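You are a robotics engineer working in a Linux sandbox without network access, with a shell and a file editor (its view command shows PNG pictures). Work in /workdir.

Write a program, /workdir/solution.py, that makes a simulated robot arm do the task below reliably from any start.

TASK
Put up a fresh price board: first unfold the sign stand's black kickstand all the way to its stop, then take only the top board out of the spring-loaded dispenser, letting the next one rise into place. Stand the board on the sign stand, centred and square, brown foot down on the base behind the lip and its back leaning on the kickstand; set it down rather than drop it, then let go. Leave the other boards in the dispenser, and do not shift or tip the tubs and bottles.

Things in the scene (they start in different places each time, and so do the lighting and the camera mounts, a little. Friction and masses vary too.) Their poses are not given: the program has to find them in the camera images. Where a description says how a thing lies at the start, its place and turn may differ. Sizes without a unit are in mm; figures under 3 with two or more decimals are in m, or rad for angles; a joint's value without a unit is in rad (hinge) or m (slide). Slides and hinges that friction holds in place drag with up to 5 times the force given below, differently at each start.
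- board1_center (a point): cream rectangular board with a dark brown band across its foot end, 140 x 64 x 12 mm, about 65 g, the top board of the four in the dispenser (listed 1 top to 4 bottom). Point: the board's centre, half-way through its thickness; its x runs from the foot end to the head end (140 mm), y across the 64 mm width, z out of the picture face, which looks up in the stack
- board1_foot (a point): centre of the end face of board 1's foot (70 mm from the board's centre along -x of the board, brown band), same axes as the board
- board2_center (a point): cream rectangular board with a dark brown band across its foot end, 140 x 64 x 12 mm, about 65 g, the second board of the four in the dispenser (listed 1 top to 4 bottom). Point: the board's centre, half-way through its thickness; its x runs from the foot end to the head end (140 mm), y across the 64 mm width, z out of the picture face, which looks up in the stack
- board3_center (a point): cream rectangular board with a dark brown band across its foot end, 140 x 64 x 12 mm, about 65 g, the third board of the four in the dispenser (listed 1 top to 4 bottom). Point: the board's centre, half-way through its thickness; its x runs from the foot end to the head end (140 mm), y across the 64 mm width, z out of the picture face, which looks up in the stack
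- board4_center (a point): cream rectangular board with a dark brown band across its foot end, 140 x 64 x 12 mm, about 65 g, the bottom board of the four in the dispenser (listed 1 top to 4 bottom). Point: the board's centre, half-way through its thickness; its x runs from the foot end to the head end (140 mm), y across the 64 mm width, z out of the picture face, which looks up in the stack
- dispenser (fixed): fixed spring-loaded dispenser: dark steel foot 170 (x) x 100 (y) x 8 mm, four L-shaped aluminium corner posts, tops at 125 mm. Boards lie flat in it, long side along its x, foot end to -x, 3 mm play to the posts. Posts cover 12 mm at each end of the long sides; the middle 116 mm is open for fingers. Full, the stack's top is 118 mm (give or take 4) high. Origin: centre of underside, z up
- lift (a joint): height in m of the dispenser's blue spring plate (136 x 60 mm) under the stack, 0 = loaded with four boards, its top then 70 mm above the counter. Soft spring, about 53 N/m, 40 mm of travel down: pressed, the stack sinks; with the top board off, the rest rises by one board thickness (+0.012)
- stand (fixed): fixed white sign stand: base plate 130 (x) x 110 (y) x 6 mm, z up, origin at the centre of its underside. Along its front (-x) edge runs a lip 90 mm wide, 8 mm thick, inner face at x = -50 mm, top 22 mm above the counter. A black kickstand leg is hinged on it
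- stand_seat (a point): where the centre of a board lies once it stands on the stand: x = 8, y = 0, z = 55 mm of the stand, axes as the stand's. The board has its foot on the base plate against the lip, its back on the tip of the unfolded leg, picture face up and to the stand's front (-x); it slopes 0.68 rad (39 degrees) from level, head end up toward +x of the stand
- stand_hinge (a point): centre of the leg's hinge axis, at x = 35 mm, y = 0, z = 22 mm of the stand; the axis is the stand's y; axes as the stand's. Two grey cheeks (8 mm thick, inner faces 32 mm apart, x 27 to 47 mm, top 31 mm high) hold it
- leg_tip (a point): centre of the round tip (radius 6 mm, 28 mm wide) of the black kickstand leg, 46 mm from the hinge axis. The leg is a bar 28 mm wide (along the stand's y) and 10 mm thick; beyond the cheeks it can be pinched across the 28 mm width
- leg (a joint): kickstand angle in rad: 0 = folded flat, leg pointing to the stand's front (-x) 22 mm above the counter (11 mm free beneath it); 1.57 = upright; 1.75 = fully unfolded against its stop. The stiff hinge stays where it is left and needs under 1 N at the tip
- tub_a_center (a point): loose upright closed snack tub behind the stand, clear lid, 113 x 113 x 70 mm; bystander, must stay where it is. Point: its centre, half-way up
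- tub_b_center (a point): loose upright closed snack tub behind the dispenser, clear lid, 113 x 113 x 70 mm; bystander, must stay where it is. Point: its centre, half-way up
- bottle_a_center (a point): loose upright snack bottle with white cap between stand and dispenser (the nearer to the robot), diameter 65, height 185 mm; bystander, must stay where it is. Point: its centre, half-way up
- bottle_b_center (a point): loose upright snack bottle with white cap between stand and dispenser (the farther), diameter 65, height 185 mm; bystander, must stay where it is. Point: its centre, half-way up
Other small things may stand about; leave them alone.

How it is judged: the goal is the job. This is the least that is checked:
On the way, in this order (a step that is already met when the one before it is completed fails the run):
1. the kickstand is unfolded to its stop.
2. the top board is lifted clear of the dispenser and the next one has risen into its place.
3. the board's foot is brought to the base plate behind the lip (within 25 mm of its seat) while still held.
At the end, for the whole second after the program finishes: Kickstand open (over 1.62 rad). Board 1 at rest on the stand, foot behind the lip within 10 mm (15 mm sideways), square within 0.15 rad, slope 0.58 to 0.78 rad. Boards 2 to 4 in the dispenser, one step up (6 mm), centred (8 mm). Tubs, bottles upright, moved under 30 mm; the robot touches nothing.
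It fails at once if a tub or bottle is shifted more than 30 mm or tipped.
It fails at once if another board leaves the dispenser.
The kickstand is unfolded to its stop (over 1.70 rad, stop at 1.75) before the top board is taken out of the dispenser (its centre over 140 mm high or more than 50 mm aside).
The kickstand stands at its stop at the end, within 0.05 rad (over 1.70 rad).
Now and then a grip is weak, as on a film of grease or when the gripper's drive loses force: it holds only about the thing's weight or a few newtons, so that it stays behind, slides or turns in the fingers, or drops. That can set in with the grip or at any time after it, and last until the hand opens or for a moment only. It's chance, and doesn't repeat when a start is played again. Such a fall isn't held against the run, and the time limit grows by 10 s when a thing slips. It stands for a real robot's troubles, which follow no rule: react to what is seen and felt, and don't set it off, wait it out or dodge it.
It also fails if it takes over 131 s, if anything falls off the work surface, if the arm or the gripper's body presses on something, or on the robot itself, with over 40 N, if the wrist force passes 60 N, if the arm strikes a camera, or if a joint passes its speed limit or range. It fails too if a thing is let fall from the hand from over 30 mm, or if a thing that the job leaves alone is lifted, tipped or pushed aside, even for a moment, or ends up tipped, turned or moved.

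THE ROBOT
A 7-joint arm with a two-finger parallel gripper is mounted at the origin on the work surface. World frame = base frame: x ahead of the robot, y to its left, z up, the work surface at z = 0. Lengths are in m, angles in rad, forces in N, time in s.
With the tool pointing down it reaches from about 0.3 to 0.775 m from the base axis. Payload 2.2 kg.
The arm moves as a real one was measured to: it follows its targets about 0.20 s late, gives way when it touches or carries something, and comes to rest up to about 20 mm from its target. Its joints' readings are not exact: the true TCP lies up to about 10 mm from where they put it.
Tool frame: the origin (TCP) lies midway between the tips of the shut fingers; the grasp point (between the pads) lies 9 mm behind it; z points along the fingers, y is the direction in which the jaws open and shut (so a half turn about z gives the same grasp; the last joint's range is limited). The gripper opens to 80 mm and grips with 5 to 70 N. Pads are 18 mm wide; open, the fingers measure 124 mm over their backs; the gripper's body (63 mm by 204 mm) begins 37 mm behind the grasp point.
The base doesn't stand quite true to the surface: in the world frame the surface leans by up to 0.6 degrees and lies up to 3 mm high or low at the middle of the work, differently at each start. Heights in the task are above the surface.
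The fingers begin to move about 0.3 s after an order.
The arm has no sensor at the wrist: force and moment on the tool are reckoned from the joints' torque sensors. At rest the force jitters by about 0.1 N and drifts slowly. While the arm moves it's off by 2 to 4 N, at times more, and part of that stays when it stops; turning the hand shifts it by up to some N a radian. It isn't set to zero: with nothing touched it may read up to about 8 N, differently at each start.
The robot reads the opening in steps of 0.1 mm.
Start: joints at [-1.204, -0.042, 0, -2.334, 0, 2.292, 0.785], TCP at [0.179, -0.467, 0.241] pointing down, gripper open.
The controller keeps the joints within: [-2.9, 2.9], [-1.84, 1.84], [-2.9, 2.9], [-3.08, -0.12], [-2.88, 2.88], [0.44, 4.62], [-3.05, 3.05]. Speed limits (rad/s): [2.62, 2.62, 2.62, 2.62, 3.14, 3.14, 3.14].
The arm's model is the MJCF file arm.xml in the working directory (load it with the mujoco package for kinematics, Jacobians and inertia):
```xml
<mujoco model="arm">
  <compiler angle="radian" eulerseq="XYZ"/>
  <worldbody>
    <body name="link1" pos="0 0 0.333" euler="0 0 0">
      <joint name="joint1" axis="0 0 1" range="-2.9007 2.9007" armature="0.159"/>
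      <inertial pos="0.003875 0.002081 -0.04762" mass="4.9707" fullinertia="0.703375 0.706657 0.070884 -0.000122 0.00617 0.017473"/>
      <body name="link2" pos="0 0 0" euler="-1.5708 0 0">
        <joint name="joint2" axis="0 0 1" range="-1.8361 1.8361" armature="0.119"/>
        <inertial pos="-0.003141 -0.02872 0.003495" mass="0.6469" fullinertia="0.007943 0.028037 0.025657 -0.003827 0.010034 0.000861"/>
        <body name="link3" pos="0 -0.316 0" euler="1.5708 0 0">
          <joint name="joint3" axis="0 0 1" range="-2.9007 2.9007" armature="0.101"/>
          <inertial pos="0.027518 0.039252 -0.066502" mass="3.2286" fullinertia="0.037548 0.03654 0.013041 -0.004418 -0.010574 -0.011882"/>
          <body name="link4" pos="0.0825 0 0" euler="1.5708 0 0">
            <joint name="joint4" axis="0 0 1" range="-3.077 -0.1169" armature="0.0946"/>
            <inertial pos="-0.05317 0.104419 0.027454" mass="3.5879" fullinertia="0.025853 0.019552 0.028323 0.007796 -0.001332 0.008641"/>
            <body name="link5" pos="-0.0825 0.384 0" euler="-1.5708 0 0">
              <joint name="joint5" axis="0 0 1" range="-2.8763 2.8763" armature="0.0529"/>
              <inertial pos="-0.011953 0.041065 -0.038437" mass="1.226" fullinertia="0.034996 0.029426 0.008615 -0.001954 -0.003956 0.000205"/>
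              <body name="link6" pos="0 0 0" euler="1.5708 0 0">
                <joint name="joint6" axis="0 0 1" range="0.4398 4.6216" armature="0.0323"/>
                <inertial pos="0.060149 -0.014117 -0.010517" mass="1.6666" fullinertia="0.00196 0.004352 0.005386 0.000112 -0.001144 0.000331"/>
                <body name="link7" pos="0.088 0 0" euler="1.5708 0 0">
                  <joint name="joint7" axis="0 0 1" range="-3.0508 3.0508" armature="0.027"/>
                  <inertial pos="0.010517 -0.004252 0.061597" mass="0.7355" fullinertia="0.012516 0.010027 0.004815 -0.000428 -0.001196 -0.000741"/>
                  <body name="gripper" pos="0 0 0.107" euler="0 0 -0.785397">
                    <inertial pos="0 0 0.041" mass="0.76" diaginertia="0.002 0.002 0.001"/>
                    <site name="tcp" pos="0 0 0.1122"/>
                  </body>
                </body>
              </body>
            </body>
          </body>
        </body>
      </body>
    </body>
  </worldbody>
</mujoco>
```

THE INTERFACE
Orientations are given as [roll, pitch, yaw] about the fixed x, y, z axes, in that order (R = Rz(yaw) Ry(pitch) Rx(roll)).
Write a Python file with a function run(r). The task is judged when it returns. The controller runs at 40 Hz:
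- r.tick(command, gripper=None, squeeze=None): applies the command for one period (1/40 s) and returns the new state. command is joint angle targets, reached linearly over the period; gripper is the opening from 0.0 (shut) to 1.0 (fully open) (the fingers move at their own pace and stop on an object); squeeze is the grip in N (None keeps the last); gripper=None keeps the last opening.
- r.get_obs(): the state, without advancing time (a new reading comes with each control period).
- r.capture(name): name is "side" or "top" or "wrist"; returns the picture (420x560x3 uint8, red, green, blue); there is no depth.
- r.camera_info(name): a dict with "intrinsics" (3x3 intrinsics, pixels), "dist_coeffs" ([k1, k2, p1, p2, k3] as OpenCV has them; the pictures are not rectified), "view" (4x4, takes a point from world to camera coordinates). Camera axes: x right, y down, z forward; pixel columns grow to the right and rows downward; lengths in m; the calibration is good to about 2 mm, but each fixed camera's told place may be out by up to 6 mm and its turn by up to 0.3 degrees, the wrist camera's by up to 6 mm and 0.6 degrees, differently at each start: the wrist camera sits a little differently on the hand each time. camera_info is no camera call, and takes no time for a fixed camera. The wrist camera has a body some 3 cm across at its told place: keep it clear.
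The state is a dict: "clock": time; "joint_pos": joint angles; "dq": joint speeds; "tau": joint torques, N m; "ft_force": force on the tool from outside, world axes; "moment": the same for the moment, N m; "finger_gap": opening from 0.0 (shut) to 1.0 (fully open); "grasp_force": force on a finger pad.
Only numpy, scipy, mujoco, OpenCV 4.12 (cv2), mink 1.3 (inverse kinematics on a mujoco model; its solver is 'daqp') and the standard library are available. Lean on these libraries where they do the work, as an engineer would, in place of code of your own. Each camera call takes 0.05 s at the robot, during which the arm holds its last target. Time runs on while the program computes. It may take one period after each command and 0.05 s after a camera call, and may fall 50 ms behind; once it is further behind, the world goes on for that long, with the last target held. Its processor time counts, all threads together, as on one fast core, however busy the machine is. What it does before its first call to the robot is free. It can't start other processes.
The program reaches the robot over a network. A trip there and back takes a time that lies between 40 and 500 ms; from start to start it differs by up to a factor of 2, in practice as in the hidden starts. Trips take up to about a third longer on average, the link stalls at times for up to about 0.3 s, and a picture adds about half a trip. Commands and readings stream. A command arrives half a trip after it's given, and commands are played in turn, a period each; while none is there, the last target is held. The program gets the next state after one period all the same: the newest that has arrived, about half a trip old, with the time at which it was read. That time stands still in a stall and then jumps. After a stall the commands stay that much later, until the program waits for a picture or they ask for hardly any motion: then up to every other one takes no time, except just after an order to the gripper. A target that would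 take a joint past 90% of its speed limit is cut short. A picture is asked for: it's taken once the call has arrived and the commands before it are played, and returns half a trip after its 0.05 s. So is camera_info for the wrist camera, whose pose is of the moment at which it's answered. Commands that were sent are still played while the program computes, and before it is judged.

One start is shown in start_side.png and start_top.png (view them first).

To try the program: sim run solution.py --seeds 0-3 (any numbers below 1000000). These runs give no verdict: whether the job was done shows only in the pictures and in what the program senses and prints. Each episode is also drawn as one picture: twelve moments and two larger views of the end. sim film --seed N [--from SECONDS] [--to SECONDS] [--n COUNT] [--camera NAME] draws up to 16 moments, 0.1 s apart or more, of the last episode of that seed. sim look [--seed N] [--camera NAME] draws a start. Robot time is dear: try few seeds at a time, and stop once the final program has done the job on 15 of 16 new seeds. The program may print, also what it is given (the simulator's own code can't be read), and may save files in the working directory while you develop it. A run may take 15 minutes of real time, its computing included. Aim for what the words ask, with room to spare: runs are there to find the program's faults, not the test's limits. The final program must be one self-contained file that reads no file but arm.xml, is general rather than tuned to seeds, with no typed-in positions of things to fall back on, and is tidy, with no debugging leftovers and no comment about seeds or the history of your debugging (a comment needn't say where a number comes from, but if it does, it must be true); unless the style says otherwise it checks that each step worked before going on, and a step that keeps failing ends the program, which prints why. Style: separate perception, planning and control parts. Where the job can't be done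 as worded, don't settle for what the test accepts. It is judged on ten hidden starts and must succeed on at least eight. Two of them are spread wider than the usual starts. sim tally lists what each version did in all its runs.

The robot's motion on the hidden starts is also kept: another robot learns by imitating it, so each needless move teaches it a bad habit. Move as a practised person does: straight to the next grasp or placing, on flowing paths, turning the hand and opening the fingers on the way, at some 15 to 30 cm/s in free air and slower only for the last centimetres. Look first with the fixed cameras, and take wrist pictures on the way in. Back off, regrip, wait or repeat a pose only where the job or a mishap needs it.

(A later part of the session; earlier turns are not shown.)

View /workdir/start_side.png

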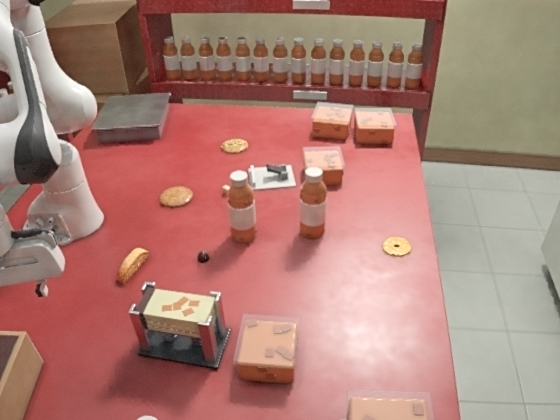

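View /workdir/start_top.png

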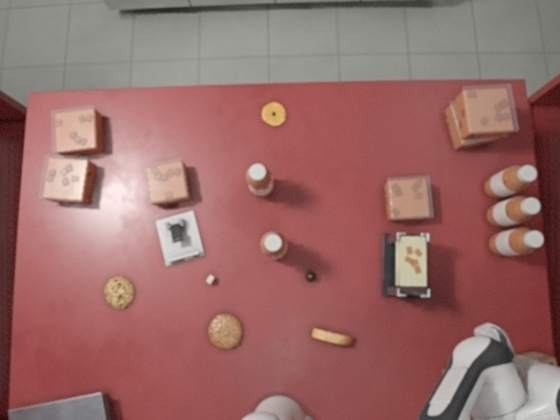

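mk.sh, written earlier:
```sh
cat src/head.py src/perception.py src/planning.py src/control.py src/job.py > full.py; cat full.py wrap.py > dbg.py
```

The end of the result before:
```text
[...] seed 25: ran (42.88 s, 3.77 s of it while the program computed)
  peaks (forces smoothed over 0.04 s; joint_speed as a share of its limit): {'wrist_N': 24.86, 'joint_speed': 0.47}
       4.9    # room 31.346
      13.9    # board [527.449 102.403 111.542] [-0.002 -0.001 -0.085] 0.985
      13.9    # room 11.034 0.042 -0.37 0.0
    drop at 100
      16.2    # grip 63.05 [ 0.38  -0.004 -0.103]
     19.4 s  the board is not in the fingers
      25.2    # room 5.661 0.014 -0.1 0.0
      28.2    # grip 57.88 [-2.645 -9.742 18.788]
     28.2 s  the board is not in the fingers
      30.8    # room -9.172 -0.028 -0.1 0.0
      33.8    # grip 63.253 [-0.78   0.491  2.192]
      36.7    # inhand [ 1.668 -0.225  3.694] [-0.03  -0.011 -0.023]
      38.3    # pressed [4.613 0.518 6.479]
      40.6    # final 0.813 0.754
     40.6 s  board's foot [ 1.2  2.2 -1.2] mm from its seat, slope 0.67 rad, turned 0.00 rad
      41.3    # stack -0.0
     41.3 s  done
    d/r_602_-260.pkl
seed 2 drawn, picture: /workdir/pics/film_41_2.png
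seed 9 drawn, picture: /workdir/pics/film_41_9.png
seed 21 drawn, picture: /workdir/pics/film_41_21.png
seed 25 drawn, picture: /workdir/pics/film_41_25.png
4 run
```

```bash
cd /workdir; python - <<'E'
import pickle,cv2,numpy as np
r=[]
for f in('d/r_540_-300.pkl','d/r_602_-260.pkl'):
    D=pickle.load(open(f,'rb'));W=[p[1][...,::-1] for p in D['pics'] if p[0]=='wrist'];r.append(np.hstack(W[3:6]))
cv2.imwrite('m.png',np.vstack(r))
E
```

View /workdir/m.png

View /workdir/pics/film_41_21.png

View /workdir/pics/film_41_25.png

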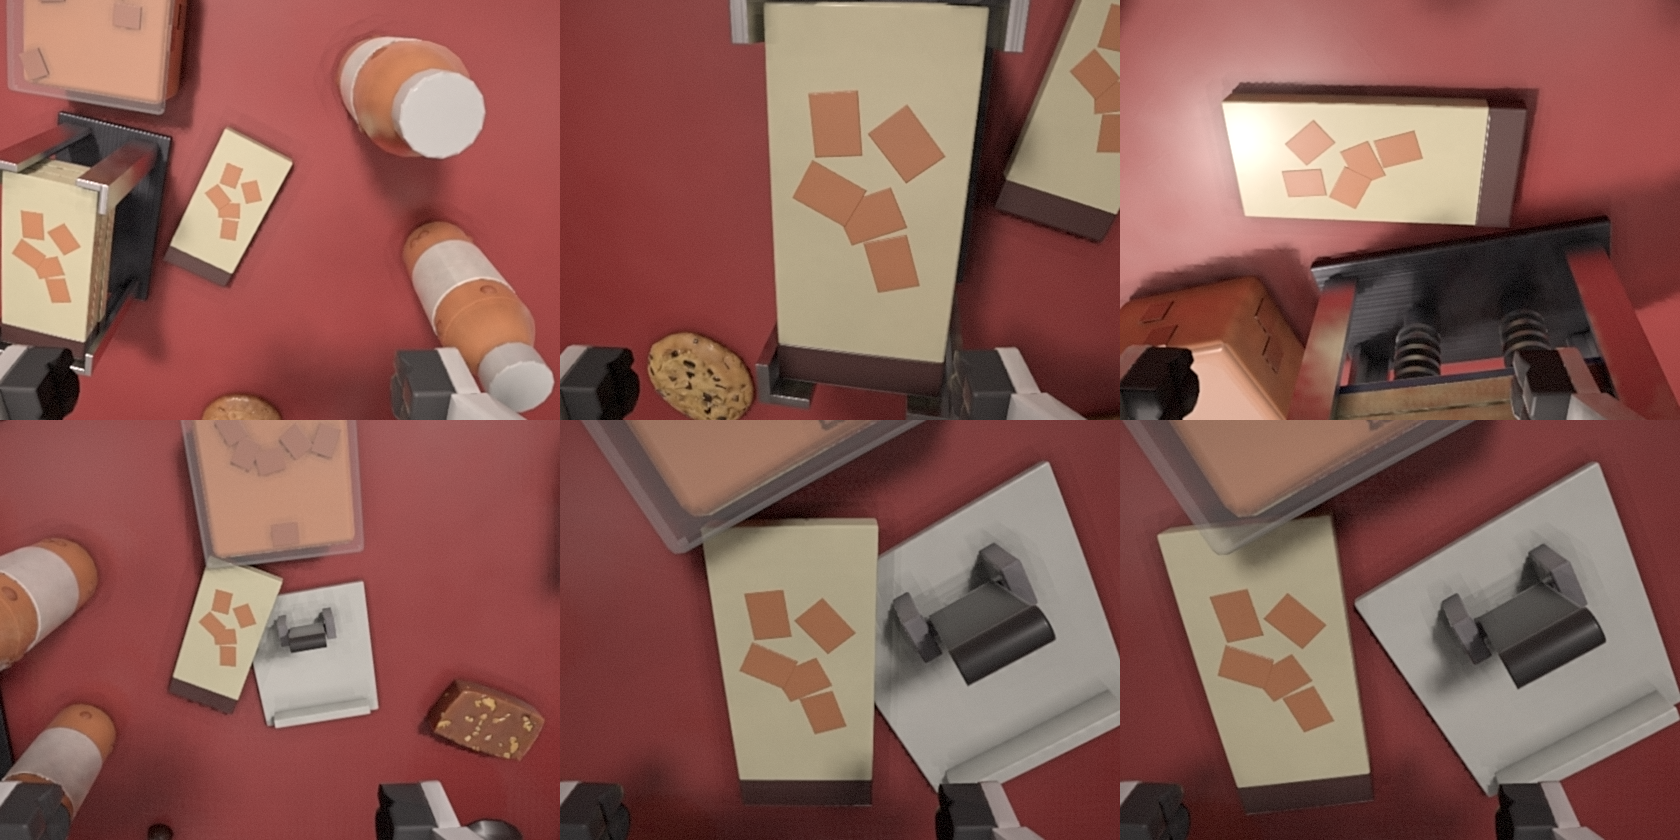

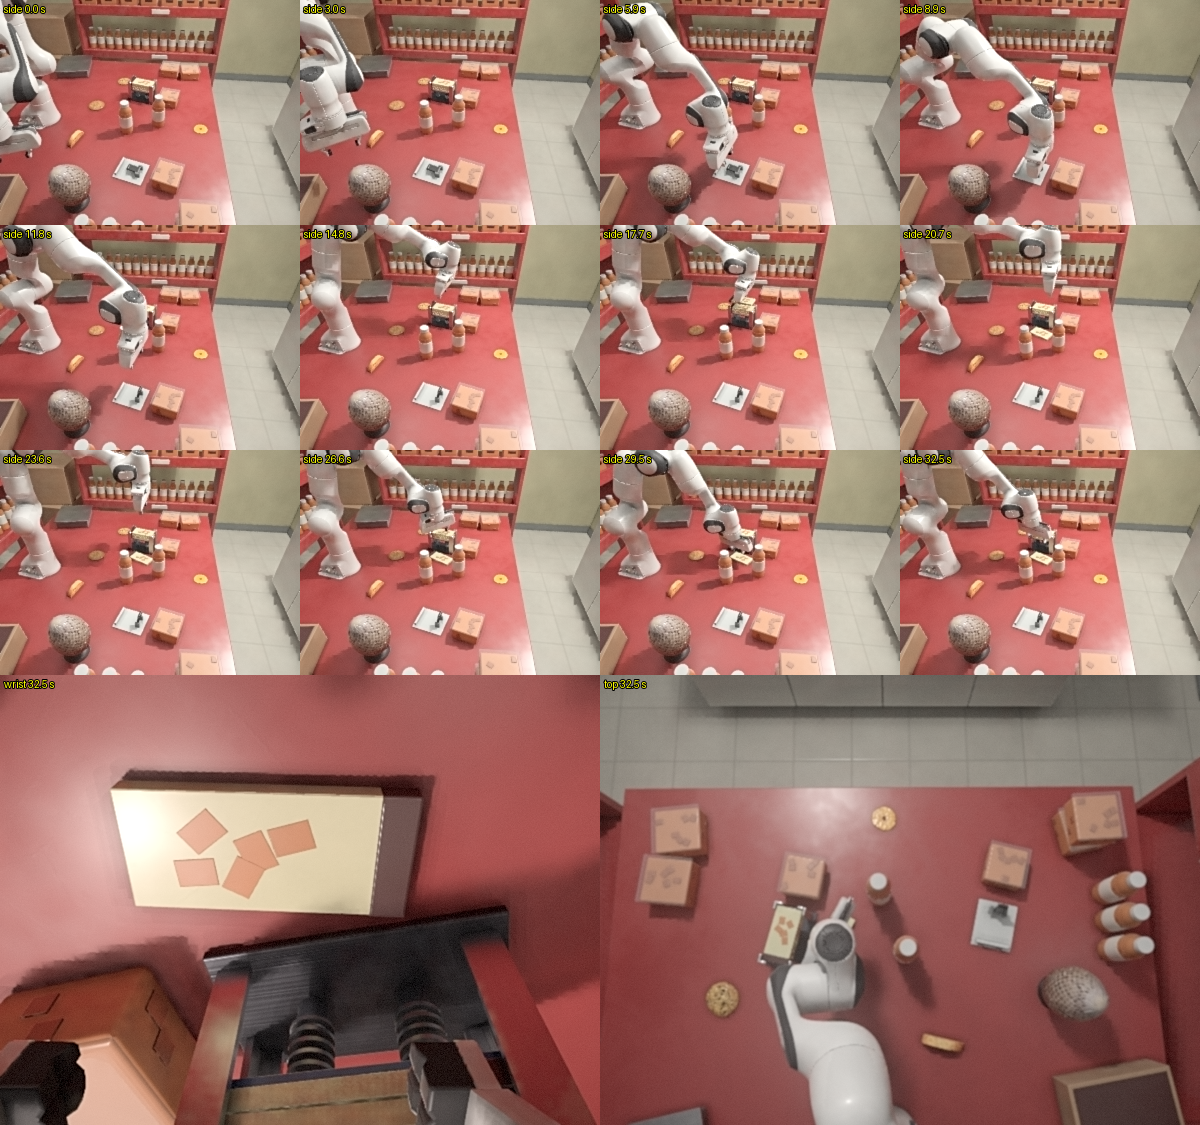

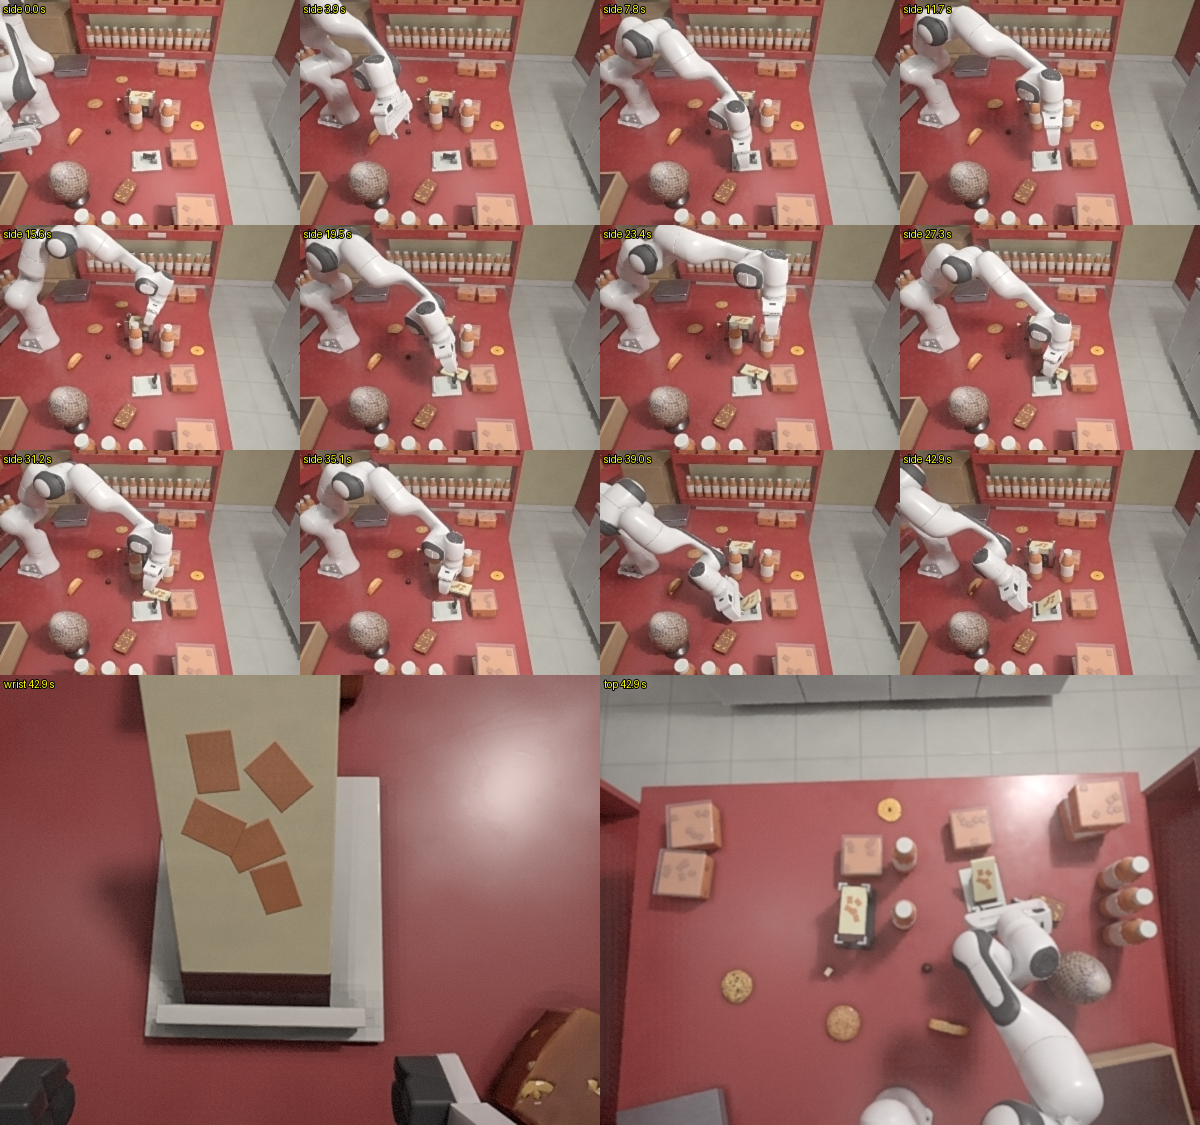

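```bash
cd /workdir; ls; wc -l src/*; cat mk.sh wrap.py; cat src/head.py src/perception.py
```

```bash
cd /workdir; cat src/planning.py src/control.py
```

```bash
cd /workdir; cat src/job.py; cat show.py
```

```text
an.py
an2.py
an3.py
an4.py
an5.py
an6.py
arm.xml
bl.py
bl2.py
cal.py
cal_tail.py
cb.py
cb2.py
cb3.py
cf.py
d
dbg.py
drop.py
full.py
grab.py
he.py
iktest.py
looks
m.png
m0.png
m1.png
mk.sh
per.py
pics
press.py
press_tail.py
probe.py
scenes.pkl
show.py
src
start_side.png
start_top.png
stats.pkl
stats_.py
t2.py
t3.py
t4.py
t5.py
tl.py
tp.py
tplan.py
wrap.py
  165 src/control.py
  195 src/head.py
  253 src/job.py
  441 src/perception.py
  265 src/planning.py
 1319 total
cat src/head.py src/perception.py src/planning.py src/control.py src/job.py > full.py; cat full.py wrap.py > dbg.py


import pickle as _pk
np.set_printoptions(precision=3,suppress=True,linewidth=170)
_run=run;DROPS=[]
def run(r):
    D={'log':[],'pics':[],'ev':[]}
    class R:
        def __getattr__(s,n): return getattr(r,n)
        def tick(s,c,**k):
            if k.get('squeeze')==40 and k.get('gripper')==0 and 'g' not in D: D['g']=len(D['log']);D['N']=DROPS[int(D['job'].surveyed.stand[0,3]*1e3)%len(DROPS)] if DROPS else 1e9;DROPS and print('drop at',D['N'])
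            if 'g' in D and len(D['log'])==D['g']+D['N']: k=dict(gripper=.85)
            if 'g' in D and len(D['log'])==D['g']+D['N']+12: k=dict(gripper=0.)
            o=r.tick(c,**k);D['log'].append((c.copy(),o,D['job'].arm.q.copy(),k));return o
        def capture(s,n):
            im=r.capture(n);D['pics'].append((n,im,r.get_obs(),len(D['log'])));return im
    init=Job.__init__
    def i2(s,rr): D['job']=s;init(s,rr)
    Job.__init__=i2
    Job.dbg=lambda s,*a:print('%6.1f'%s.arm.state['clock'],'   #',*[np.round(x,3) if not isinstance(x,str) else x for x in a])
    try: _run(R())
    finally:
        j=D.pop('job');D['cams']=j.cameras;D['mount']=j.told_mount;D['fits']=j.finger_fits;D['stand']=j.scene.stand;D['scene']=j.planner.scene.__dict__
        n='d/r_%03d_%03d.pkl'%(j.surveyed.stand[0,3]*1e3,j.surveyed.stand[1,3]*1e3);print(n);_pk.dump(D,open(n,'wb'))
"""Unfold the sign stand's kickstand and put the dispenser's top board on it.

Parts: geometry, perception, planning, control, and the job that ties them together.
Lengths are in m and angles in rad; a pose is a 4x4 matrix.
"""
from collections import deque
from dataclasses import dataclass
from itertools import product

import cv2
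import mink
import mujoco
import numpy as np
from scipy.interpolate import BSpline, CubicSpline
from scipy.ndimage import gaussian_filter1d
from scipy.optimize import least_squares
from scipy.spatial.transform import Rotation

cv2.setNumThreads(1)


class Failure(Exception):
    """A step cannot be done; the message says why."""


# ======================================================================== geometry

DT = 1 / 40
FULL_GAP = 0.080
PAD_HALF = 0.009                        # half a pad's width; also grasp point to fingertip
BOARD_HALF = np.array([0.070, 0.032, 0.006])
HINGE = np.array([0.035, 0.0, 0.022])   # in the stand's frame
LEG_LENGTH, LEG_WIDTH, LEG_TIP_RADIUS, LEG_STOP = 0.046, 0.028, 0.006, 1.75
SEAT, SLOPE = np.array([0.008, 0.0, 0.055]), 0.68
STACK_TOP, POST_TOP = 0.118, 0.125
BOTTLE_RADIUS, BOTTLE_HEIGHT = 0.0325, 0.185
SHOULDER_HEIGHT, NECK_RADIUS = 0.148, 0.023
TUB_HALF, TUB_HEIGHT = 0.0565, 0.070
FOOT_EDGE = BOARD_HALF * [-1, 0, -1]     # the edge that a leaning board stands on

inv = np.linalg.inv


def pose(position=(0, 0, 0), turn=(0, 0, 0)):
    """Pose from a position and a rotation vector."""
    T = np.eye(4)
    T[:3, :3] = cv2.Rodrigues(np.asarray(turn, float))[0]
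    T[:3, 3] = position
    return T


def apply(T, points):
    return np.asarray(points, float) @ T[:3, :3].T + T[:3, 3]


def shifted(T, offset):
    """T moved by an offset given in the frame that T is expressed in."""
    return pose(offset) @ T


def pose_vector(T):
    return np.r_[T[:3, 3], turn_of(T)]


def turn_of(T):
    return Rotation.from_matrix(T[..., :3, :3]).as_rotvec()


def yaw_of(T):
    return np.arctan2(T[1, 0], T[0, 0])


def pitch_of(T):
    """How far T's x axis is raised about y."""
    return np.arctan2(T[2, 0], T[0, 0])


def hand_pose(position, tilt=0.0, roll=0.0, yaw=0.0):
    """Tool pointing down with its jaws along y; a positive tilt leans its body toward -x."""
    return (pose(position, (0, 0, yaw)) @ pose(turn=(roll, 0, 0))
            @ pose(turn=(0, -tilt, 0)) @ pose(turn=(np.pi, 0, 0)))


def backed(tool, distance):
    return tool @ pose((0, 0, -distance))


def leg_point(angle, radius=LEG_LENGTH):
    return HINGE + radius * np.array([-np.cos(angle), 0, np.sin(angle)])


def curve(corners, count):
    """Poses along a smooth curve from the first pose to the last that rounds the ones between."""
    corners = np.array(corners)
    origin = corners[-1][:3, :3]
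    control = np.c_[corners[:, :3, 3], turn_of(origin.T @ corners[:, :3, :3])]
    degree = min(2, len(corners) - 1)
    knots = np.r_[[0] * degree, np.linspace(0, 1, len(corners) - degree + 1), [1] * degree]
    dense = BSpline(knots, control, degree)(np.linspace(0, 1, 300))
    length = np.r_[0, np.cumsum(np.linalg.norm(np.diff(dense, axis=0) * [1, 1, 1, .1, .1, .1], axis=1) + 1e-9)]
    even = np.array([np.interp(np.linspace(0, length[-1], count), length, c) for c in dense.T]).T
    poses = np.tile(np.eye(4), (count, 1, 1))
    poses[:, :3, 3] = even[:, :3]
    poses[:, :3, :3] = origin @ Rotation.from_rotvec(even[:, 3:]).as_matrix()
    return poses


class Kinematics:
    """The arm's model: poses, inverse kinematics and dynamics terms."""

    def __init__(self):
        self.model = mujoco.MjModel.from_xml_path("arm.xml")
        self.data = mujoco.MjData(self.model)
        self.config = mink.Configuration(self.model)
        self.reach = mink.FrameTask("tcp", "site", position_cost=100.0, orientation_cost=30.0, lm_damping=0.02)
        self.posture = mink.PostureTask(self.model, cost=1.0)
        self.limits = [mink.ConfigurationLimit(self.model, min_distance_from_limits=0.08)]

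    def tool(self, q):
        self.config.update(q)
        return self.config.get_transform_frame_to_world("tcp", "site").as_matrix()

    def link(self, q, name):
        self.config.update(q)
        return self.config.get_transform_frame_to_world(name, "body").as_matrix()

    def solve(self, tool, q, posture, cost, rounds, strictness=1.0):
        """Joint angles for a tool pose, starting from q and drawn toward a posture.

        At strictness 0 the orientation may give a little, which takes the arm past singular poses.
        """
        self.config.update(np.array(q))
        self.reach.set_target(mink.SE3.from_matrix(tool))
        self.reach.set_orientation_cost(2 + 28 * strictness)
        self.posture.set_target(posture)
        self.posture.set_cost(cost)
        for _ in range(rounds):
            step = mink.solve_ik(self.config, [self.reach, self.posture], 1.0, "daqp", damping=0.3, limits=self.limits)
            self.config.integrate_inplace(step / max(1.0, np.abs(step).max() / 0.3), 1.0)
        return self.config.q

    def joints_for(self, tool):
        """The arm's usual posture for a tool pose (elbow up, forearm little turned), or None."""
        bearing = np.arctan2(tool[1, 3], tool[0, 3])
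        last = (np.pi / 4 + bearing - yaw_of(tool) + np.pi) % (2 * np.pi) - np.pi
        q = np.array([bearing, 0.4, 0, -2.1, 0, 2.6, np.clip(last, -2.9, 2.9)])
        q = self.solve(tool, q, np.zeros(7), [0, 0, 0.5, 0, 0.5, 0, 0], 25)
        q = self.solve(tool, q, q, 0.1, 2)
        return q if np.abs(self.tool(q) - tool).max() < 0.001 else None

    def lay_out(self, q, corners):
        """Poses on the curve from q through the corners, their distances along it, and the last joints."""
        corners = np.array([self.tool(q), *corners])
        span = np.linalg.norm(np.diff(corners[:, :3, 3], axis=0), axis=1).sum()
        poses = curve(corners, int(np.clip(span / 0.012, 8, 45)))
        end = self.joints_for(poses[-1]) if span > 0.11 else self.solve(poses[-1], q, q, 0.3, 12)
        if end is None or np.abs(self.tool(end) - poses[-1]).max() > 0.002:
            raise Failure("a pose is out of the arm's reach")
        return poses, np.linspace(0, span, len(poses)), end

    def track(self, poses, postures, strictness):
        path = [postures[0]]
        for i in range(1, len(poses) - 1):
            guess = path[-1] + postures[i] - postures[i - 1]
            path.append(self.solve(poses[i], guess, postures[i], 0.8, 3, strictness[i]))
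        return np.array(path + [postures[-1]])

    def follow(self, q, corners, exact=(True, True)):
        """Joint path on which the tool follows the corners, turned exactly near the ends named."""
        poses, done, end = self.lay_out(q, corners)
        strictness = np.max([near * np.exp(-(d / 0.05) ** 2) for near, d in zip(exact, (done, done[::-1]))], 0)
        return self.track(poses, np.linspace(q, end, len(poses)), strictness)

    def sweep(self, q, corners, lift):
        """Joint path for travel: the hand turns as is easiest, but not over the first `lift` metres."""
        poses, done, end = self.lay_out(q, corners)
        beyond = np.maximum(done - lift, 0)
        progress = np.hypot(beyond, lift) - lift
        postures = q + (end - q) * progress[:, None] / progress[-1]
        poses[:, :3, :3] = [self.tool(posture)[:3, :3] for posture in postures]
        return self.track(poses, postures, (lift > 0) * np.exp(-(beyond / 0.04) ** 2))

    def dynamics(self, q, dq, ddq):
        """Torque that the motion takes apart from gravity, the flange's Jacobian, and the tool's for height."""
        model, data = self.model, self.data
        data.qpos[:], data.qvel[:], data.qacc[:] = q, 0, 0
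        mujoco.mj_inverse(model, data)
        gravity = data.qfrc_inverse.copy()
        data.qvel[:], data.qacc[:] = dq, ddq
        mujoco.mj_inverse(model, data)
        flange, tool = np.zeros((6, 7)), np.zeros((3, 7))
        mujoco.mj_jacBody(model, data, flange[:3], flange[3:], model.body("gripper").id)
        mujoco.mj_jacSite(model, data, tool, None, model.site("tcp").id)
        return data.qfrc_inverse - gravity, flange, tool[2]


# ======================================================================== perception

RED, WHITE, BLACK = (170, 80, 85), (205, 200, 200), (55, 52, 52)
CREAM, ORANGE, BROWN, PEACH = (205, 195, 155), (195, 125, 85), (85, 60, 55), (205, 150, 115)

# The picture on a board, as measured in wrist pictures: five 20 x 15 mm tiles (x, y, turn).
TILES = [(0.0351, 0.0100, 0.10), (0.0297, -0.0121, 0.70), (0.0119, 0.0121, 1.10),
         (0.0046, -0.0020, 2.00), (-0.0126, -0.0102, 0.30)]
TILE_HALF, TILE_HEIGHT = np.array([0.010, 0.0075]), 0.0004
BAND_EDGE = -0.0533


class View:
    """A picture, and the projection of points (given in some frame) into it."""

    def __init__(self, image, info, to_camera):
        self.image, self.to_camera = image, to_camera
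        self.green = image[..., 1].astype(np.float32)
        self.matrix, self.distortion = np.asarray(info["intrinsics"]), np.asarray(info["dist_coeffs"])
        self.eye = inv(to_camera)[:3, 3]

    def project(self, points):
        p = apply(self.to_camera, points)
        xy = p[..., :2] / np.maximum(p[..., 2:], 1e-3)
        r2 = np.minimum((xy * xy).sum(-1, keepdims=True), 1.0)
        k1, k2, _, _, k3 = self.distortion
        return xy * (1 + r2 * (k1 + r2 * (k2 + r2 * k3))) * np.diag(self.matrix)[:2] + self.matrix[:2, 2]

    def rays(self, pixels):
        """Directions in the camera's frame, with z = 1."""
        xy = cv2.undistortPoints(np.reshape(pixels, (-1, 1, 2)).astype(float), self.matrix, self.distortion)
        return np.c_[xy[:, 0], np.ones(len(xy))]

    def on_level(self, pixel, height):
        ray = self.rays(pixel)[0] @ self.to_camera[:3, :3]
        return self.eye + ray * (height - self.eye[2]) / ray[2]

    def shows(self, pixels):
        return ((pixels > 3) & (pixels < np.array(self.green.shape[::-1]) - 4)).all(-1)

    def sample(self, pixels, colour=False):
        return cv2.remap(self.image if colour else self.green, pixels.astype(np.float32), None,
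                         cv2.INTER_LINEAR, borderMode=cv2.BORDER_REPLICATE)


# ---- coarse search: a level slice of the picture is matched with a sketch of the thing

def patch(x, y, half):
    return np.minimum(half[0] - np.abs(x), half[1] - np.abs(y))


def stand_sketch(x, y):
    return [(patch(x, y, (0.065, 0.055)), WHITE), (patch(x - 0.017, y, (0.024, 0.016)), BLACK)]


def board_sketch(x, y):
    layers = [(patch(x, y, BOARD_HALF), CREAM), (np.minimum(patch(x, y, BOARD_HALF), BAND_EDGE - x), BROWN)]
    for cx, cy, turn in TILES:
        c, s = np.cos(turn), np.sin(turn)
        layers.append((patch(c * (x - cx) + s * (y - cy), c * (y - cy) - s * (x - cx), TILE_HALF), ORANGE))
    return layers


def tub_sketch(x, y):
    return [(patch(x, y, (0.053, 0.053)), PEACH)]


def cap_sketch(x, y):
    return [(0.020 - np.hypot(x, y), WHITE)]


def tints(colours):
    """Two hue channels, which shadows leave alone, and a subdued brightness channel."""
    r, g, b = np.moveaxis(np.log(colours.astype(np.float32) + 15), -1, 0)
    return np.stack([g - r, 1.5 * (b - g), 0.35 * g], -1)


def level_grid(centre, extent, height, cell):
    axes = [c + cell * np.arange(-round(e / cell), round(e / cell) + 1) for c, e in zip(centre, extent)]
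    return np.stack(np.meshgrid(*axes, [height], indexing="ij"), -1)[:, :, 0]


def match_map(view, sketch, size, height, centre, extent, yaws, cell):
    """Best score and yaw of the sketch for each point of a level grid, and the grid.

    The score is the correlation with the sketch times the likeness to its first colour.
    """
    n = round(size / cell)
    grid = level_grid(centre, np.add(extent, n * cell), height, cell)
    level = tints(view.sample(view.project(grid), colour=True))
    x, y = cell * np.mgrid[-n:n + 1, -n:n + 1]
    main = sketch(x, y)[0][1]
    likeness = np.exp(-((level - tints(np.array(main)))[..., :2] ** 2).sum(-1) / (2 * 0.16 ** 2))
    scores = []
    for yaw in yaws:
        template = np.full(x.shape + (3,), RED, float)
        for depth, colour in sketch(np.cos(yaw) * x + np.sin(yaw) * y, np.cos(yaw) * y - np.sin(yaw) * x):
            template += np.clip(depth / cell + 0.5, 0, 1)[..., None] * (colour - template)
        area = (np.abs(template - main).max(-1) < 10).astype(np.float32)
        scores.append(cv2.matchTemplate(level, tints(template), cv2.TM_CCOEFF_NORMED)
                      * cv2.matchTemplate(likeness, area / area.sum(), cv2.TM_CCORR))
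    return np.max(scores, 0), np.asarray(yaws)[np.argmax(scores, 0)], grid[n:-n, n:-n]


def best_match(*args):
    score, yaw, grid = match_map(*args)
    best = np.unravel_index(score.argmax(), score.shape)
    return pose(grid[best], (0, 0, yaw[best])), score[best]


def match_near(view, sketch, size, guess, height, reach=0.03):
    yaws = yaw_of(guess) + np.linspace(-0.12, 0.12, 7)
    return best_match(view, sketch, size, height, guess[:2, 3], (reach, reach), yaws, 0.002)[0]


# ---- fine fit: edges of a model are laid on brightness steps in the picture
< truncated lines 391-429 >
...ak = (step * np.exp(-0.5 * (across / reach) ** 2))[:, 1:-1].argmax(1) + 1
    a, b, c = (step[rows, peak + k] for k in (-1, 0, 1))
    offset = across[peak] + 0.5 * np.clip(0.5 * (a - c) / np.minimum(a - 2 * b + c, -1e-3), -1, 1)
    found = (b > 0.05 * (level[rows, peak] + 30)) & view.shows(pixels)
    return pixels + offset[:, None] * normals, normals, found


def fit_edges(view, guess, edges, spread, reaches, either_way=False):
    """Refine a pose, whose six components are known to about `spread`.

    Returns it with the share of the edge points in view that then lie on a step.
    """
    points, directions = edges
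    spread, x = np.asarray(spread), np.zeros(6)

    def place(x):
        return guess @ pose(*np.split(x * spread, 2))

    def misfit(x):
        return ((view.project(apply(place(x), points)) - steps) * normals).sum(1)[found]

    for reach in reaches:
        T = place(x)
        steps, normals, found = nearest_steps(view, apply(T, points), directions @ T[:3, :3].T, reach, either_way)
        x = least_squares(lambda x: np.r_[np.arctan(misfit(x) * 4 / reach) * reach / 4, 0.5 * x], x,
                          method="lm", xtol=1e-3, ftol=1e-3, max_nfev=60).x
    in_view = view.shows(view.project(apply(place(x), points))).sum()
    return place(x), (np.abs(misfit(x)) < 1.2).sum() / max(in_view, len(points) / 4)


def stand_edges(eye):
    """Outline of the base plate (and lip) as seen from a point of the stand's frame."""
    back, left, right, front = (0.0 if side_seen else 0.006 for side_seen in
                                (eye[0] > 0.065, eye[1] > 0.055, eye[1] < -0.055, eye[0] < -0.065))
    x, z = (-0.058, 0.022) if eye[0] > -0.065 + 0.44 * eye[2] else (-0.065, front)
    return edge_points([[(0.065, -0.055, back), (0.065, 0.055, back)],
                        [(0.065, 0.055, left), (-0.065, 0.055, left)],
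                        [(-0.065, -0.055, right), (0.065, -0.055, right)],
                        [(-0.065, 0.055, front), (-0.065, 0.046, front)],
                        [(x, 0.045, z), (x, -0.045, z)],
                        [(-0.065, -0.046, front), (-0.065, -0.055, front)]], 0.004)


def tile_edges():
    sides = []
    for cx, cy, turn in TILES:
        corners = np.array([(1, 1, 0), (1, -1, 0), (-1, -1, 0), (-1, 1, 0)]) * [*TILE_HALF, 0]
        corners = apply(pose((cx, cy, BOARD_HALF[2] + TILE_HEIGHT), (0, 0, turn)), corners)
        sides += zip(corners, np.roll(corners, -1, 0))
    points, directions = edge_points(sides, 0.003)
    outside = points + 0.0015 * np.cross([0, 0, 1], directions)
    free = np.max([depth for depth, _ in board_sketch(*outside.T[:2])[2:]], 0) < 0
    return points[free], directions[free]


TILE_EDGES = tile_edges()


def board_edges(eye, stacked):
    """Tiles and outline of a board as seen from a point, all in the frame of the board's centre.

    In the dispenser the head end is left out, for it merges with the posts and the boards below.
    """
    x, y, z = BOARD_HALF
    head, left, right = (-z if side_seen and not stacked else z for side_seen in (eye[0] > x, eye[1] > y, eye[1] < -y))
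    end = 0.055 if stacked else 0.066
    outline = [[(end, y, left), (-0.05, y, left)], [(BAND_EDGE, y, z), (BAND_EDGE, -y, z)],
               [(-0.05, -y, right), (end, -y, right)]]
    if not stacked:
        outline.append([(x, -y, head), (x, y, head)])
    return tuple(np.r_[a, b] for a, b in zip(edge_points(outline, 0.003), TILE_EDGES))


def finger_edges(gap):
    """Tip and back of both black pads as the wrist camera sees them, in the tool's frame."""
    x, back, tip = 0.009, gap / 2 + 0.0091, -0.0045
    right = np.array([[(x, back - 0.008, tip), (x, back - 0.0005, tip)],
                      [(x, back, tip - 0.001), (x, back, tip - 0.013)]])
    return edge_points(np.r_[right, right[:, ::-1] * [1, -1, 1]], 0.001)


# ---- what the job asks of the cameras

@dataclass
class Scene:
    """Poses and points on the counter under each thing."""
    stand: np.ndarray
    dispenser: np.ndarray
    bottles: list
    tubs: list
    bulky: list             # (point, radius) of large things that the task does not name

    def corrected(self, stand, dispenser=None):
        """The scene with the fixtures where the hand found them, and the rest moved along with them."""
        pairs = [(self.stand, stand)] + ([] if dispenser is None else [(self.dispenser, dispenser)])

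        def offset(point):
            weights = [1 / (np.linalg.norm(point - old[:3, 3]) + 0.01) ** 2 for old, _ in pairs]
            return np.average([new[:3, 3] - old[:3, 3] for old, new in pairs], 0, weights)

        return Scene(stand, shifted(self.dispenser, offset(self.dispenser[:3, 3])) if dispenser is None else dispenser,
                     [p + offset(p) for p in self.bottles], [shifted(T, offset(T[:3, 3])) for T in self.tubs],
                     [(p + offset(p), radius) for p, radius in self.bulky])


WORK_CENTRE, WORK_EXTENT = (0.55, 0.0), (0.28, 0.48)


def find_bottles(top, others):
    """Places of the two bottles: the best white, sharply outlined discs that are not part of other things."""
    height = BOTTLE_HEIGHT - 0.003
    score, _, grid = match_map(top, cap_sketch, 0.036, height, WORK_CENTRE, WORK_EXTENT, [0.0], 0.003)
    for point in others:
        score[np.linalg.norm(top.project(grid) - top.project(point), axis=-1) < 22] = 0
    around = np.linspace(0, 2 * np.pi, 24, endpoint=False)
    rim = np.c_[np.cos(around), np.sin(around), np.zeros(24)]
    bottles = []
    while len(bottles) < 2 and score.max() > 0.3:
        cap = grid[np.unravel_index(score.argmax(), score.shape)]
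        score[np.linalg.norm(grid - cap, axis=-1) < 0.05] = 0
        cap = best_match(top, cap_sketch, 0.03, height, cap[:2], (0.004, 0.004), [0.0], 0.001)[0][:3, 3]
        if edge_contrast(top, cap + 0.021 * rim[None], np.cross([0, 0, 1], rim), [2.5])[0] > 0.1:
            bottles.append(cap * [1, 1, 0])
    return bottles


def find_bulky(top, known):
    """Large, patterned things that are not red, other than the known ones, as (point, radius)."""
    cell = 0.004
    grid = level_grid(WORK_CENTRE, np.add(WORK_EXTENT, (0, 0.08)), 0.11, cell)
    pixels = top.project(grid)
    level = top.sample(pixels)
    busy = cv2.blur(np.abs(level - cv2.blur(level, (5, 5))), (7, 7)) > 2.0
    busy &= tints(cv2.blur(top.sample(pixels, colour=True), (3, 3)))[..., 0] > -0.4
    for point in known:
        busy &= np.linalg.norm(pixels - top.project(point), axis=-1) > 40
    depth = cv2.distanceTransform(np.pad(busy, 1).astype(np.uint8), cv2.DIST_L2, 5)[1:-1, 1:-1] * cell
    count, labels = cv2.connectedComponents((depth > 0.052).astype(np.uint8))
    return [(grid[labels == i].mean(0) * [1, 1, 0], depth[labels == i].max()) for i in range(1, count)]


def survey(top):
    """Find everything in the overhead picture."""
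    def find(name, sketch, height):
        guess, score = best_match(top, sketch, 0.085, height, WORK_CENTRE, WORK_EXTENT, np.linspace(-0.9, 0.9, 13), 0.005)
        if score < 0.3:
            raise Failure(f"the {name} is not to be seen from above")
        return shifted(match_near(top, sketch, 0.08, guess, height, 0.006), (0, 0, -height))

    stand, dispenser = find("stand", stand_sketch, 0.006), find("dispenser", board_sketch, STACK_TOP)
    tubs = [best_match(top, tub_sketch, 0.08, TUB_HEIGHT, apply(thing, (0.17, 0, 0))[:2], (0.07, 0.09),
                       np.linspace(-0.7, 0.7, 8), 0.004)[0] for thing in (stand, dispenser)]
    fixtures = [stand[:3, 3], apply(dispenser, (0, 0, STACK_TOP))]
    bottles = find_bottles(top, fixtures)
    if len(bottles) < 2:
        raise Failure("the two bottles are not both to be seen from above")
    bulky = find_bulky(top, fixtures + [tub[:3, 3] for tub in tubs] + [p + (0, 0, 0.1) for p in bottles])
    return Scene(stand, dispenser, bottles, [shifted(tub, (0, 0, -TUB_HEIGHT)) for tub in tubs], bulky)


def locate_fingers(view, gap):
    """Where the hand really is in a view set up with the told camera mount, and how well it fits."""
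    points, directions = edges = finger_edges(gap)
    steps = np.linspace(-0.009, 0.009, 19)
    shifts = np.array(list(product(steps, steps, steps)))
    best = shifts[edge_contrast(view, points[::3] + shifts[:, None], directions[::3], [3.0]).argmax()]
    view.green = view.green ** 2 / 100      # favours a pad's back edge over the lit bevel beside it
    return fit_edges(view, pose(best), edges, [0.004] * 3 + [0.0001, 0.0001, 0.005], (6, 4, 2.5))


def fit_stand(view, guess, spread):
    edges = stand_edges(apply(inv(guess), view.eye))
    return fit_edges(view, guess, edges, [spread] * 3 + [0.004, 0.004, 5 * spread], (14, 7, 4, 2.5))


def locate_stand(view, guess):
    coarse = match_near(view, stand_sketch, 0.075, guess, guess[2, 3] + 0.006)
    return fit_stand(view, shifted(coarse, (0, 0, -0.006)), 0.01)


def leg_angle(view, stand):
    """The angle at which the outline of the leg's free end fits the picture best."""
    angles = np.arange(-0.05, 1.9, 0.005)
    eye, flat = apply(inv(stand), view.eye), np.array([1, 0, 1])
    tips = np.array([leg_point(angle) for angle in angles])
    sight = (tips - eye) * flat
    outward = np.cross([0, 1, 0], sight) / np.linalg.norm(sight, axis=1, keepdims=True)
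    outward *= np.sign(((tips - HINGE) * outward).sum(1, keepdims=True))
    sideways = np.linspace(-0.011, 0.011, 12)[:, None] * [0, 1, 0]
    points = [(tips + LEG_TIP_RADIUS * outward)[:, None] + sideways]
    normals = [np.broadcast_to(outward[:, None], points[0].shape)]
    axis = HINGE + np.linspace(0.6, 1.0, 5)[:, None] * (tips - HINGE)[:, None]
    nearer = -0.005 * sight / np.linalg.norm(sight, axis=1, keepdims=True)
    for side in (1, -1):
        flank_seen = side * eye[1] > LEG_WIDTH / 2
        points.append(axis + (-nearer if flank_seen else nearer)[:, None] + (0, side * LEG_WIDTH / 2, 0))
        normals.append(np.broadcast_to((0, side, 0), axis.shape))
    points, normals = np.concatenate(points, 1), np.concatenate(normals, 1)
    directions = np.cross(points - eye, normals)
    score = edge_contrast(view, apply(stand, points), directions @ stand[:3, :3].T, [1.2, 3.5, 6, 9])
    return angles[gaussian_filter1d(score, 1.5).argmax()]


def fit_board(view, guess, spread=(0.008,) * 3 + (0.08,) * 3, stacked=False, either_way=False):
    edges = board_edges(apply(inv(guess), view.eye), stacked)
    return fit_edges(view, guess, edges, spread, (16, 8, 4, 2.5), either_way)


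def locate_top_board(view, guess):
    """Pose of the dispenser's top board, which is within some centimetres of the guess."""
    face = guess[2, 3] + BOARD_HALF[2]
    coarse = shifted(match_near(view, board_sketch, 0.06, guess, face), (0, 0, -BOARD_HALF[2]))
    return fit_board(view, coarse, [0.01] * 3 + [0.02, 0.02, 0.05], stacked=True)


def is_cream(colours):
    hue = tints(colours)
    return (hue[..., 0] > -0.16) & (hue[..., 1] < -0.15) & (hue[..., 1] > -0.6) & (colours[..., 1] > 50)


def locate_held_board(view, tool, held):
    """The board's pose in the tool's frame, where it may have slid or turned about the pads."""
    spread = (0.004, 0.001, 0.004, 0.01, 0.05, 0.01)
    board, share = fit_board(view, tool @ held, spread, either_way=True)
    if share > 0.75:
        return inv(tool) @ board
    x, y = np.mgrid[-0.0775:0.08:0.005, -0.0375:0.04:0.005].reshape(2, -1)
    face, *covers = [depth > 0 for depth, _ in board_sketch(x, y)]
    cream = (face & ~np.any(covers, 0)).astype(float)
    pads = pose((0, 0, -0.005))
    options = np.array([tool @ pads @ pose(turn=(0, turn, 0)) @ inv(pads) @ held @ pose((along, 0, 0))
                        for turn, along in product(np.arange(-1.2, 1.2, 0.04), np.arange(-0.03, 0.031, 0.003))])
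    points = np.c_[x, y, np.full_like(x, BOARD_HALF[2])] @ options[:, :3, :3].transpose(0, 2, 1)
    pixels = view.project(points + options[:, None, :3, 3])
    shown, seen = view.shows(pixels), is_cream(view.sample(pixels, colour=True))
    count = shown.sum(1, keepdims=True) + 1e-9
    a, b = ((v - (v * shown).sum(1, keepdims=True) / count) * shown for v in (cream, seen))
    agreement = (a * b).sum(1) / np.sqrt(((a * a).sum(1) + 3) * ((b * b).sum(1) + 3))
    fits = [fit_board(view, options[i], spread, either_way=True) for i in np.argsort(-agreement)[:6]]
    board, share = max([(board, share + 0.1), *fits], key=lambda fit: fit[1])
    return inv(tool) @ board if share > 0.55 else held


def cream_patches(view, least_area):
    """Convex outlines of the cream areas in a picture."""
    mask = is_cream(cv2.blur(view.image, (3, 3))).astype(np.uint8)
    contours, _ = cv2.findContours(cv2.morphologyEx(mask, cv2.MORPH_OPEN, np.ones((3, 3))),
                                   cv2.RETR_EXTERNAL, cv2.CHAIN_APPROX_SIMPLE)
    return [cv2.convexHull(c) for c in contours if cv2.contourArea(c) > least_area]


def find_boards(view, supports):
    """Poses of the boards that show their picture in a wrist view, whether level on a support or leaning."""
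    x, y, z = BOARD_HALF
    corners = np.array([(x, y, z), (BAND_EDGE, y, z), (BAND_EDGE, -y, z), (x, -y, z)])
    boards = []
    for outline in cream_patches(view, 1500):
        guesses = []
        if len(outline) >= 4:
            quad = view.rays(cv2.approxPolyN(outline.astype(np.float32), 4))[:, :2]
            for way, turn in product((1, -1), range(4)):
                _, turns, places, errors = cv2.solvePnPGeneric(corners, np.roll(quad[::way], turn, 0), np.eye(3),
                                                               None, flags=cv2.SOLVEPNP_IPPE)
                guesses += [inv(view.to_camera) @ pose(p.ravel(), t) for t, p, error in zip(turns, places, errors)
                            if error < 0.03 and pose(turn=t)[:3, 2] @ p < 0]
        for height in supports:
            centre = view.on_level(outline.mean(0), height + 2 * z)
            level, _ = best_match(view, board_sketch, 0.075, height + 2 * z, centre[:2], (0.04, 0.04),
                                  np.arange(0, 2 * np.pi, 0.15), 0.003)
            guesses.append(shifted(level, (0, 0, -z)))
        fits = [fit_board(view, guess, (0.015,) * 3 + (0.2,) * 3) for guess in guesses]
        board, share = fit_board(view, max(fits, key=lambda fit: fit[1])[0])
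        if share > 0.55:
            boards.append(board)
    return boards


def stack_shift(before, after, dispenser):
    """How much higher the stack's top is in the second of two side views; None if it is hidden."""
    grid = apply(dispenser, level_grid((0, 0), (0.055, 0.042), STACK_TOP, 0.002))
    rises = np.arange(-0.02, 0.0201, 0.002)
    first = tints(before.sample(before.project(grid), colour=True))
    scores = [cv2.matchTemplate(tints(after.sample(after.project(grid + (0, 0, rise)), colour=True)), first,
                                cv2.TM_CCOEFF_NORMED).item() for rise in rises]
    return rises[np.argmax(scores)] if max(scores) > 0.7 else None
```

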